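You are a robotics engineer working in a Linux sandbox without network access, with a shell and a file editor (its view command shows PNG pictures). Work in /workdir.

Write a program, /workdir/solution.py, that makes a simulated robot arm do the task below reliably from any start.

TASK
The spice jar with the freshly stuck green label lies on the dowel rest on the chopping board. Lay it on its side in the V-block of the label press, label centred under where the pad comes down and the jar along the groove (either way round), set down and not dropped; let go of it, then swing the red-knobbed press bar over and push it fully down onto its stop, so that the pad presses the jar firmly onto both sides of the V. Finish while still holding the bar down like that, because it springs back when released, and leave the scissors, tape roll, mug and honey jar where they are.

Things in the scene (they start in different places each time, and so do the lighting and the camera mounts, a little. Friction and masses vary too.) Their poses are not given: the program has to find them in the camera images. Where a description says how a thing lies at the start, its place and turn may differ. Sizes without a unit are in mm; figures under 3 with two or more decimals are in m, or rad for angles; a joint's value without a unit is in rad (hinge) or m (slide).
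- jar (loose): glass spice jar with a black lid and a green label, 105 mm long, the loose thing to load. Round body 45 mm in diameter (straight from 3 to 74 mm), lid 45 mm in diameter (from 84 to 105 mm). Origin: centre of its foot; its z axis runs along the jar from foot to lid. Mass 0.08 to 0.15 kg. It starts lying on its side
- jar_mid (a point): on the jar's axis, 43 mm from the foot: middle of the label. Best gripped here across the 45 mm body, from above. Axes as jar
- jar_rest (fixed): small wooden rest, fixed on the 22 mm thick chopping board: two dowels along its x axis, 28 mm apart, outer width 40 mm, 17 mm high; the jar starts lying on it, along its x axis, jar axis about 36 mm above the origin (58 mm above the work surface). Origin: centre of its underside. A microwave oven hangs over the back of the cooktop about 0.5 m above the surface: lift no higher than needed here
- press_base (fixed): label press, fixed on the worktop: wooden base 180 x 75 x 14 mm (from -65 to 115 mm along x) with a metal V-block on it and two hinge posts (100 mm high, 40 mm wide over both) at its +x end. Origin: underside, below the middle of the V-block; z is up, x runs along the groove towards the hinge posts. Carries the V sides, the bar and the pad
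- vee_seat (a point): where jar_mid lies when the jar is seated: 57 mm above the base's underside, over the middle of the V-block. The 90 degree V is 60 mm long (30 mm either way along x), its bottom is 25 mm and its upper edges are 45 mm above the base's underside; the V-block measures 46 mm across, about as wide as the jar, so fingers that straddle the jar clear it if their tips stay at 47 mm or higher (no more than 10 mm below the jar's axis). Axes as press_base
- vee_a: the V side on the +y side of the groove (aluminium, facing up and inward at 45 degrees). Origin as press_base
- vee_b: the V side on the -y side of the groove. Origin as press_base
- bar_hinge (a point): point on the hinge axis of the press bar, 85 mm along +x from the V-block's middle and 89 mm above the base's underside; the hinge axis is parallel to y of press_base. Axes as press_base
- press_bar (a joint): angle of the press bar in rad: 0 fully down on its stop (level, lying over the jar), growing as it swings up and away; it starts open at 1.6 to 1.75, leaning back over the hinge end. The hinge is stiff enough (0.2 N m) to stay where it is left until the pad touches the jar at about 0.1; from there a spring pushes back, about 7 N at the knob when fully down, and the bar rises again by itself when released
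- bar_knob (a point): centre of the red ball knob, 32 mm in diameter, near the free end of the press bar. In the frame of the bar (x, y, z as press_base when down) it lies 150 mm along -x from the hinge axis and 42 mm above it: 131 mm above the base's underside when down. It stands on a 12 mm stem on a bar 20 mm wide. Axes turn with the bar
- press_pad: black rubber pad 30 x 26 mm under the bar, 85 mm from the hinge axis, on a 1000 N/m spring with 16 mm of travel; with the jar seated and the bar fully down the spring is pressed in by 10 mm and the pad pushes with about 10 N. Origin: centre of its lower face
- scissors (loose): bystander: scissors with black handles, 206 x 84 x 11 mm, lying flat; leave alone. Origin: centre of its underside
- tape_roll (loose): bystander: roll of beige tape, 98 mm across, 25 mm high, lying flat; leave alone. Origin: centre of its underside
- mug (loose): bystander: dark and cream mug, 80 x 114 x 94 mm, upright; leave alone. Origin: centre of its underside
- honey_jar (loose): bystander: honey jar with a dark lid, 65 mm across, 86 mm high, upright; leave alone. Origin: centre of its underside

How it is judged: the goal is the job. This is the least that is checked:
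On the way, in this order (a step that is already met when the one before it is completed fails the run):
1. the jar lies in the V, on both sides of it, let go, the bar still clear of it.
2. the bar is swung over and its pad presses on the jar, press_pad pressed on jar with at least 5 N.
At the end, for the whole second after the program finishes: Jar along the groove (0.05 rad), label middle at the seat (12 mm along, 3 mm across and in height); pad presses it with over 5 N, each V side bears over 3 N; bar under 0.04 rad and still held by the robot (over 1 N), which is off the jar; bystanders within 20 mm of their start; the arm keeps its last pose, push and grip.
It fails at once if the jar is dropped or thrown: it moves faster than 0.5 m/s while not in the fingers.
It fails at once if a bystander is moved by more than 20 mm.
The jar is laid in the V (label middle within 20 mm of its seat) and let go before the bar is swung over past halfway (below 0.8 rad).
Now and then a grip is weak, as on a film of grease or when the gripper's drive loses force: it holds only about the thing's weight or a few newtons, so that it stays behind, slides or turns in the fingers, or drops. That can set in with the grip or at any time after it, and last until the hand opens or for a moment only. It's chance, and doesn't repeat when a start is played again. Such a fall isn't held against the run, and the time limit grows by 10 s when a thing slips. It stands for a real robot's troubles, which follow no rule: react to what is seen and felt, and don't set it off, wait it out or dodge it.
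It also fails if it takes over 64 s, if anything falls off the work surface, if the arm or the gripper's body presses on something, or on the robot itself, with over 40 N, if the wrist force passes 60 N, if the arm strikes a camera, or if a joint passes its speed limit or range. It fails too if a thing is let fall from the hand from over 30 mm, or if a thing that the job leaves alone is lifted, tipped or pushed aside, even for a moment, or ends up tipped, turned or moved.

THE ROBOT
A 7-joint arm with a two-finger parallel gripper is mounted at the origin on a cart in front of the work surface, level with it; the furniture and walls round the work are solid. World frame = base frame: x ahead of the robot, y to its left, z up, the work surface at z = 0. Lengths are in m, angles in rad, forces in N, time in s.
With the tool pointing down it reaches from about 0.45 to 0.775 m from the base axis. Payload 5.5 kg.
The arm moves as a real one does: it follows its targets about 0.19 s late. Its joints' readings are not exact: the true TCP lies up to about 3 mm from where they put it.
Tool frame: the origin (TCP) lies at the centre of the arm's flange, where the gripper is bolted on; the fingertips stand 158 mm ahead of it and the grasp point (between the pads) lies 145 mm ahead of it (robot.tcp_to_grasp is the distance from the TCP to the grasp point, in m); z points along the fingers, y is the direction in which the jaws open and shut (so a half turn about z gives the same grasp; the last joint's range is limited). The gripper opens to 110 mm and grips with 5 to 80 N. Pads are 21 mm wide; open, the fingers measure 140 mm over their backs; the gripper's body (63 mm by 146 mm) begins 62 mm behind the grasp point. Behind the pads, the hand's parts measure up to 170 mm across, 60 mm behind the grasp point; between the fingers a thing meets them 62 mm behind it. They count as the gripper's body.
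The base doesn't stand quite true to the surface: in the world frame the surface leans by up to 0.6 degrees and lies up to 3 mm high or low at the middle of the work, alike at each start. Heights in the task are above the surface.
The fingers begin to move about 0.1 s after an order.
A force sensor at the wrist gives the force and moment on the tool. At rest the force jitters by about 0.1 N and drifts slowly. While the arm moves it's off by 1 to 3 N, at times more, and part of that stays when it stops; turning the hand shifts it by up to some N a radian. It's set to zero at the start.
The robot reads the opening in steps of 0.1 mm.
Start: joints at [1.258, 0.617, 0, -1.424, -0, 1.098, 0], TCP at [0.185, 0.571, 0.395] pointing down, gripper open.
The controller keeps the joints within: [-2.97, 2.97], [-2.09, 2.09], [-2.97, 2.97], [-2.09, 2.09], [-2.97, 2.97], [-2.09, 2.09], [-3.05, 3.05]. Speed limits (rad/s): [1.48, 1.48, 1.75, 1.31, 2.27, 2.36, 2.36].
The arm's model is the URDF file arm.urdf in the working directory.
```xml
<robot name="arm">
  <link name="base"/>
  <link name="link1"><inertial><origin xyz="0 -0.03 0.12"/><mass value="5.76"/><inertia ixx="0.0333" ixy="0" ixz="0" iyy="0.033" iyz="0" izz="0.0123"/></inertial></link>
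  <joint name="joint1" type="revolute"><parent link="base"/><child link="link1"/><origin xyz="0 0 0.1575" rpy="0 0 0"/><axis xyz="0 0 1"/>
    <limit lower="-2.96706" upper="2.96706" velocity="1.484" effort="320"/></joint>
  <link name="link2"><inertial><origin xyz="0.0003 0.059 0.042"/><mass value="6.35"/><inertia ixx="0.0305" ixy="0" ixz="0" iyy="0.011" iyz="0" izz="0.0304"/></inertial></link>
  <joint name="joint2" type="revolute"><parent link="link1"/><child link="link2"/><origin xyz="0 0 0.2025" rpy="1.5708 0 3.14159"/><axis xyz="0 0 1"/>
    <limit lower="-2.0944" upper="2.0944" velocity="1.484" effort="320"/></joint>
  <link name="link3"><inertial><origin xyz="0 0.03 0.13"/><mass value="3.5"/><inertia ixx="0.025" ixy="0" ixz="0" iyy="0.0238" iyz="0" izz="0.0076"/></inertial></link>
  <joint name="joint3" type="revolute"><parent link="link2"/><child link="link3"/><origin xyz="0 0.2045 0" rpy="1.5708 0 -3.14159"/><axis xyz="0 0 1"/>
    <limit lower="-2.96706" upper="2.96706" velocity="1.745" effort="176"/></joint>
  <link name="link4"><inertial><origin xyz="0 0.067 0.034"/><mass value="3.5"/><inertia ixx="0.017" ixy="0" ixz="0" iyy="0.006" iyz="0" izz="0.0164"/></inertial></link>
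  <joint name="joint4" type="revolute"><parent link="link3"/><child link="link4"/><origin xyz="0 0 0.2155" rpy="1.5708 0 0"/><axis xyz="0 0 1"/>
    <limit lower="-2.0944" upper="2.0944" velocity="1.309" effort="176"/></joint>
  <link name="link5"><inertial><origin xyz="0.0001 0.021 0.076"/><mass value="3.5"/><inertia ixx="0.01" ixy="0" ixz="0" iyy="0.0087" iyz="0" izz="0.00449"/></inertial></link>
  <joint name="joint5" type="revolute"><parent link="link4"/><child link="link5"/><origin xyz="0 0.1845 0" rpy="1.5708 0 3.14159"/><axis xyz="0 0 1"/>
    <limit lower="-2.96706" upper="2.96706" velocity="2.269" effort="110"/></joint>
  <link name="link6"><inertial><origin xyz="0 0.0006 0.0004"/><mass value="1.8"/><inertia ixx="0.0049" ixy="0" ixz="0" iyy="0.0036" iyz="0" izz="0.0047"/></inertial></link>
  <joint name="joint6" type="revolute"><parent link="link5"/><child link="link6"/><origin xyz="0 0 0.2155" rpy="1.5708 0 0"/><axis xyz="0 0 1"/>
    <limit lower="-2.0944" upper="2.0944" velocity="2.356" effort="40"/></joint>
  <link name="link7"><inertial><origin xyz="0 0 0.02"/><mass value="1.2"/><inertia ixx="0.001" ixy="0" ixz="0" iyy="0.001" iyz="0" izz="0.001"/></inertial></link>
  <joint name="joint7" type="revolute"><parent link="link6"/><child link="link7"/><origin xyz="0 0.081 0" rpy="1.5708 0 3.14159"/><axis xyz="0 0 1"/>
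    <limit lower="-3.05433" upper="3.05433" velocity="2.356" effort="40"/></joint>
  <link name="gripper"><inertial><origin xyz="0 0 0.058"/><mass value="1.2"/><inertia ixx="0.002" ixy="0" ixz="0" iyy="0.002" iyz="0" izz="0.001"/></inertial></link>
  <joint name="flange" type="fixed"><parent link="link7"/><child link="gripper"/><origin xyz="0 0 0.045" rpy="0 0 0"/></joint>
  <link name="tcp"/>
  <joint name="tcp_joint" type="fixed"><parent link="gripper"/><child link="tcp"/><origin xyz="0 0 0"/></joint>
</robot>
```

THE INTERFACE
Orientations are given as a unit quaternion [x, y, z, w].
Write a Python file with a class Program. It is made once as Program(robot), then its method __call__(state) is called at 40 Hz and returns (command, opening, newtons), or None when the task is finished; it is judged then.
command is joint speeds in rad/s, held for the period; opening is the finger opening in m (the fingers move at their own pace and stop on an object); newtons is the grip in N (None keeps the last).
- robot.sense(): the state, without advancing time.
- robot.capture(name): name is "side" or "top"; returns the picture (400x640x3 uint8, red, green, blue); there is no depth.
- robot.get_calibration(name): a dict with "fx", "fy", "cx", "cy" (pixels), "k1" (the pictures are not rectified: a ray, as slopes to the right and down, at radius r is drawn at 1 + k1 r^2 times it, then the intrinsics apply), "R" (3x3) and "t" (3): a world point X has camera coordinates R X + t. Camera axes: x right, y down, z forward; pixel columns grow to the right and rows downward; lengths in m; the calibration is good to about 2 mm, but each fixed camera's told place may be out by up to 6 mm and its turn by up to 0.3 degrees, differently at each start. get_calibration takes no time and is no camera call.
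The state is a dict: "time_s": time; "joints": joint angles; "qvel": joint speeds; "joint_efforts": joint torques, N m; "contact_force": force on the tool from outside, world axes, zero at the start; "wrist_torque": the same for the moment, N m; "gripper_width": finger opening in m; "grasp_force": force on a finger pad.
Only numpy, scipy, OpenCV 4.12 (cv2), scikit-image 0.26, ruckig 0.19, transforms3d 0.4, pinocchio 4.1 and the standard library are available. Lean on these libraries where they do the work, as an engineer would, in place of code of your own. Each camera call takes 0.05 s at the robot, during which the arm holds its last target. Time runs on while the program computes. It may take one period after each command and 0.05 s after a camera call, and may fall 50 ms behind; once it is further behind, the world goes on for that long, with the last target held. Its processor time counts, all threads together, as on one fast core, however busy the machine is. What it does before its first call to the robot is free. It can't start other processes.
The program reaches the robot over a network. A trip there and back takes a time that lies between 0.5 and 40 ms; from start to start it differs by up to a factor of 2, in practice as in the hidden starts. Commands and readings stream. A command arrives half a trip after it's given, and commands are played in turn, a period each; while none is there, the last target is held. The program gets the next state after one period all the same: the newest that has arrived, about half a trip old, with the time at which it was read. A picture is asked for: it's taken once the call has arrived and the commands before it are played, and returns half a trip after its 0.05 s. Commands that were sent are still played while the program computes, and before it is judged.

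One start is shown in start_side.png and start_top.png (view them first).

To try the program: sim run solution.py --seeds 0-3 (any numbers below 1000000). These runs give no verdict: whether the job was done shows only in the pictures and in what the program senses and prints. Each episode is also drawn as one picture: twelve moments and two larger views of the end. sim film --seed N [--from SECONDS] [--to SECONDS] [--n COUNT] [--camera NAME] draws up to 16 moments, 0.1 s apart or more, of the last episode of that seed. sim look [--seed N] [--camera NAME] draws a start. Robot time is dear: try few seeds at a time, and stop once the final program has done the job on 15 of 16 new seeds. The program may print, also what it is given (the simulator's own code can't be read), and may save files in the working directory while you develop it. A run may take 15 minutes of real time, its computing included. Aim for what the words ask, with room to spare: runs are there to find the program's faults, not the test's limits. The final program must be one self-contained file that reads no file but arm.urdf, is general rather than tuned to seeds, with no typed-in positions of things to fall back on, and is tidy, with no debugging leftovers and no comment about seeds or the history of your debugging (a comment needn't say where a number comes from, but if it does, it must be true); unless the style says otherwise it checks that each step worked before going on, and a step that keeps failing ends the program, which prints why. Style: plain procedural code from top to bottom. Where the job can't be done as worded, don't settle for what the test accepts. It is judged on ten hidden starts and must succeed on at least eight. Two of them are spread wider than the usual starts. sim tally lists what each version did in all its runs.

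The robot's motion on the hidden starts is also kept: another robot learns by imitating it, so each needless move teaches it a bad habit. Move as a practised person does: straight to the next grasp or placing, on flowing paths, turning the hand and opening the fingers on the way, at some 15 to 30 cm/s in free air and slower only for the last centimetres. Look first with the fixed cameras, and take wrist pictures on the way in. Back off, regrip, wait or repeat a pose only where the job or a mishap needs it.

View /workdir/start_side.png

View /workdir/start_top.png

```bash
cd /workdir; ls -la; sim --help; sim run --help; sim look --help; sim film --help; nproc; python3 -V
```

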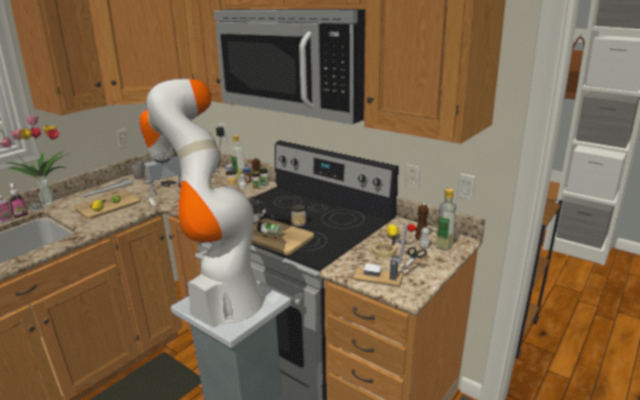

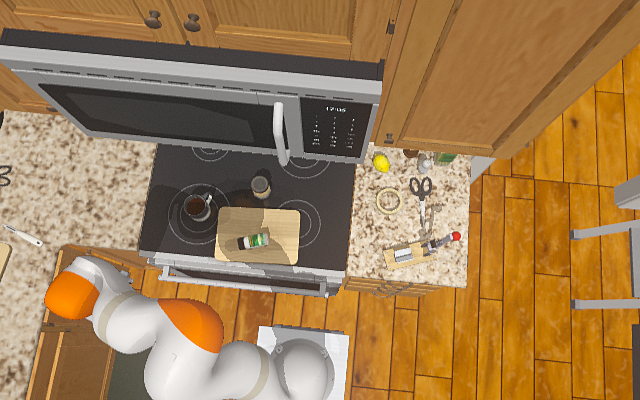

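```text
total 816
drwxr-xr-x  3 agent agent   4096 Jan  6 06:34 .
drwxr-xr-x 23 root  root    4096 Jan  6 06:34 ..
-rw-r--r--  1 agent agent   3282 Jan  1  1970 arm.urdf
drwxr-xr-x  2 agent agent   4096 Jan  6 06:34 pics
-rw-r--r--  1 agent agent 366875 Jan  1  1970 start_side.png
-rw-r--r--  1 agent agent 447959 Jan  1  1970 start_top.png
usage: sim [-h] {run,look,film,tally} ...

positional arguments:
  {run,look,film,tally}

options:
  -h, --help            show this help message and exit
usage: sim run [-h] [--seeds SEEDS] [--film] program

positional arguments:
  program

options:
  -h, --help     show this help message and exit
  --seeds SEEDS
  --film
usage: sim look [-h] [--seed SEED] [--camera CAMERA]

options:
  -h, --help       show this help message and exit
  --seed SEED
  --camera CAMERA
usage: sim film [-h] [--seed SEED] [--from START] [--to STOP] [--n N]
                [--camera CAMERA]

options:
  -h, --help       show this help message and exit
  --seed SEED
  --from START
  --to STOP
  --n N
  --camera CAMERA
4
Python 3.13.15
```

```bash
cd /workdir; mkdir -p dev data; cat > dev/grab.py <<'E'
import numpy as np, pickle, time, os
class Program:
    def __init__(s, robot):
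        s.r=robot
        d={'state':robot.sense()}
        for n in ('top','side'):
            d[n]=[robot.capture(n) for _ in range(3)]
            d[n+'_cal']=robot.get_calibration(n)
        k=len(os.listdir('data'))
        pickle.dump(d,open('data/s%02d.pkl'%k,'wb'))
        print(k,d['state'],d['top_cal'],d['side_cal'],robot.tcp_to_grasp, [a for a in dir(robot) if a[0]!='_'])
    def __call__(s,st): return None
E
sim run dev/grab.py --seeds 0-1; ls data pics; sim look --seed 2; sim tally
```

```text
seed 0: ran (1.72 s)
  peaks (forces smoothed over 0.04 s; joint_speed as a share of its limit): {'wrist_N': 0.03, 'joint_speed': 0.0}
  printed:
    1 {'time_s': 0.0, 'joints': array([ 1.25797997e+00,  6.17288970e-01,  3.84236783e-05, -1.42439210e+00,
           -5.42946767e-08,  1.09824733e+00,  3.78220259e-05]), 'qvel': array([-1.17355805e-03, -4.16577489e-04, -9.68657158e-04, -1.59524955e-05,
            5.98808108e-04,  1.38911098e-03,  1.82329824e-04]), 'joint_efforts': array([ 6.65858927e-02, -6.06126342e+01, -4.67952271e-01,  2.46008532e+01,
           -6.29033642e-01,  2.29309024e-02,  1.29003683e-02]), 'contact_force': array([0., 0., 0.]), 'wrist_torque': array([-0.0019098 , -0.00123533, -0.00287264]), 'grasp_force': 0.0, 'gripper_width': 0.11045200000000001} {'fx': 524.4495063200883, 'fy': 524.4495063200883, 'cx': 317.48919156073265, 'cy': 199.7449509813674, 'k1': -0.0005730560273922374, 'R': array([[ 0.0998201 , -0.99499655, -0.00421978],
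           [-0.96290901, -0.0955308 , -0.25234919],
           [ 0.25068346,  0.02925278, -0.96762704]]), 't': array([-0.03530019,  0.60329635,  1.77351161])} {'fx': 477.0374510462395, 'fy': 477.0374510462395, 'cx': 321.85486518677175, 'cy': 204.3754064749629, 'k1': -0.08523129288803284, 'R': array([[ 0.59235414, -0.80532173, -0.02394752],
           [-0.34320801, -0.22533183, -0.91182994],
           [ 0.72892032,  0.54834522, -0.40986911]]), 't': array([-0.33491074,  0.33209677,  1.7135396 ])} 0.145 ['MotionError', 'capture', 'get_calibration', 'sense', 'tcp_to_grasp']
seed 1: ran (1.71 s)
  peaks (forces smoothed over 0.04 s; joint_speed as a share of its limit): {'wrist_N': 0.03, 'joint_speed': 0.0}
  printed:
    0 {'time_s': 0.0, 'joints': array([ 1.25800428e+00,  6.17311247e-01,  4.52477103e-06, -1.42441630e+00,
            6.81226292e-06,  1.09831162e+00, -1.02234361e-05]), 'qvel': array([-1.00415413e-03,  1.36478100e-05,  1.24154598e-03,  9.86232779e-04,
            7.44225573e-04,  5.09772385e-04,  5.14222978e-04]), 'joint_efforts': array([ 6.84658345e-02, -6.05986456e+01, -4.61227464e-01,  2.46175050e+01,
           -6.16572817e-01,  2.83034864e-02,  1.26813452e-02]), 'contact_force': array([0., 0., 0.]), 'wrist_torque': array([ 0.00283475, -0.00648579,  0.00191889]), 'grasp_force': 0.0, 'gripper_width': 0.11045200000000001} {'fx': 524.4495063200883, 'fy': 524.4495063200883, 'cx': 317.48919156073265, 'cy': 199.7449509813674, 'k1': -0.0005730560273922374, 'R': array([[ 0.05839729, -0.99819947, -0.01369571],
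           [-0.97071606, -0.05357641, -0.23417921],
           [ 0.2330238 ,  0.02697008, -0.97209697]]), 't': array([-0.02259365,  0.56983666,  1.78018196])} {'fx': 477.0374510462395, 'fy': 477.0374510462395, 'cx': 321.85486518677175, 'cy': 204.3754064749629, 'k1': -0.08523129288803284, 'R': array([[ 0.59506342, -0.80359744, -0.01143132],
           [-0.35106688, -0.2471173 , -0.90315286],
           [ 0.72294645,  0.54144639, -0.42916691]]), 't': array([-0.34914459,  0.31974745,  1.7140689 ])} 0.145 ['MotionError', 'capture', 'get_calibration', 'sense', 'tcp_to_grasp']
2 run
data:
s00.pkl
s01.pkl

pics:
picture: /workdir/pics/look_1.png
version 1, dev/grab.py: 2 runs, on seeds 0-1; peak wrist force 0 N, highest fall 0 mm, largest shift of a thing to be left alone 0 mm
The program as it stands hasn't run.
```

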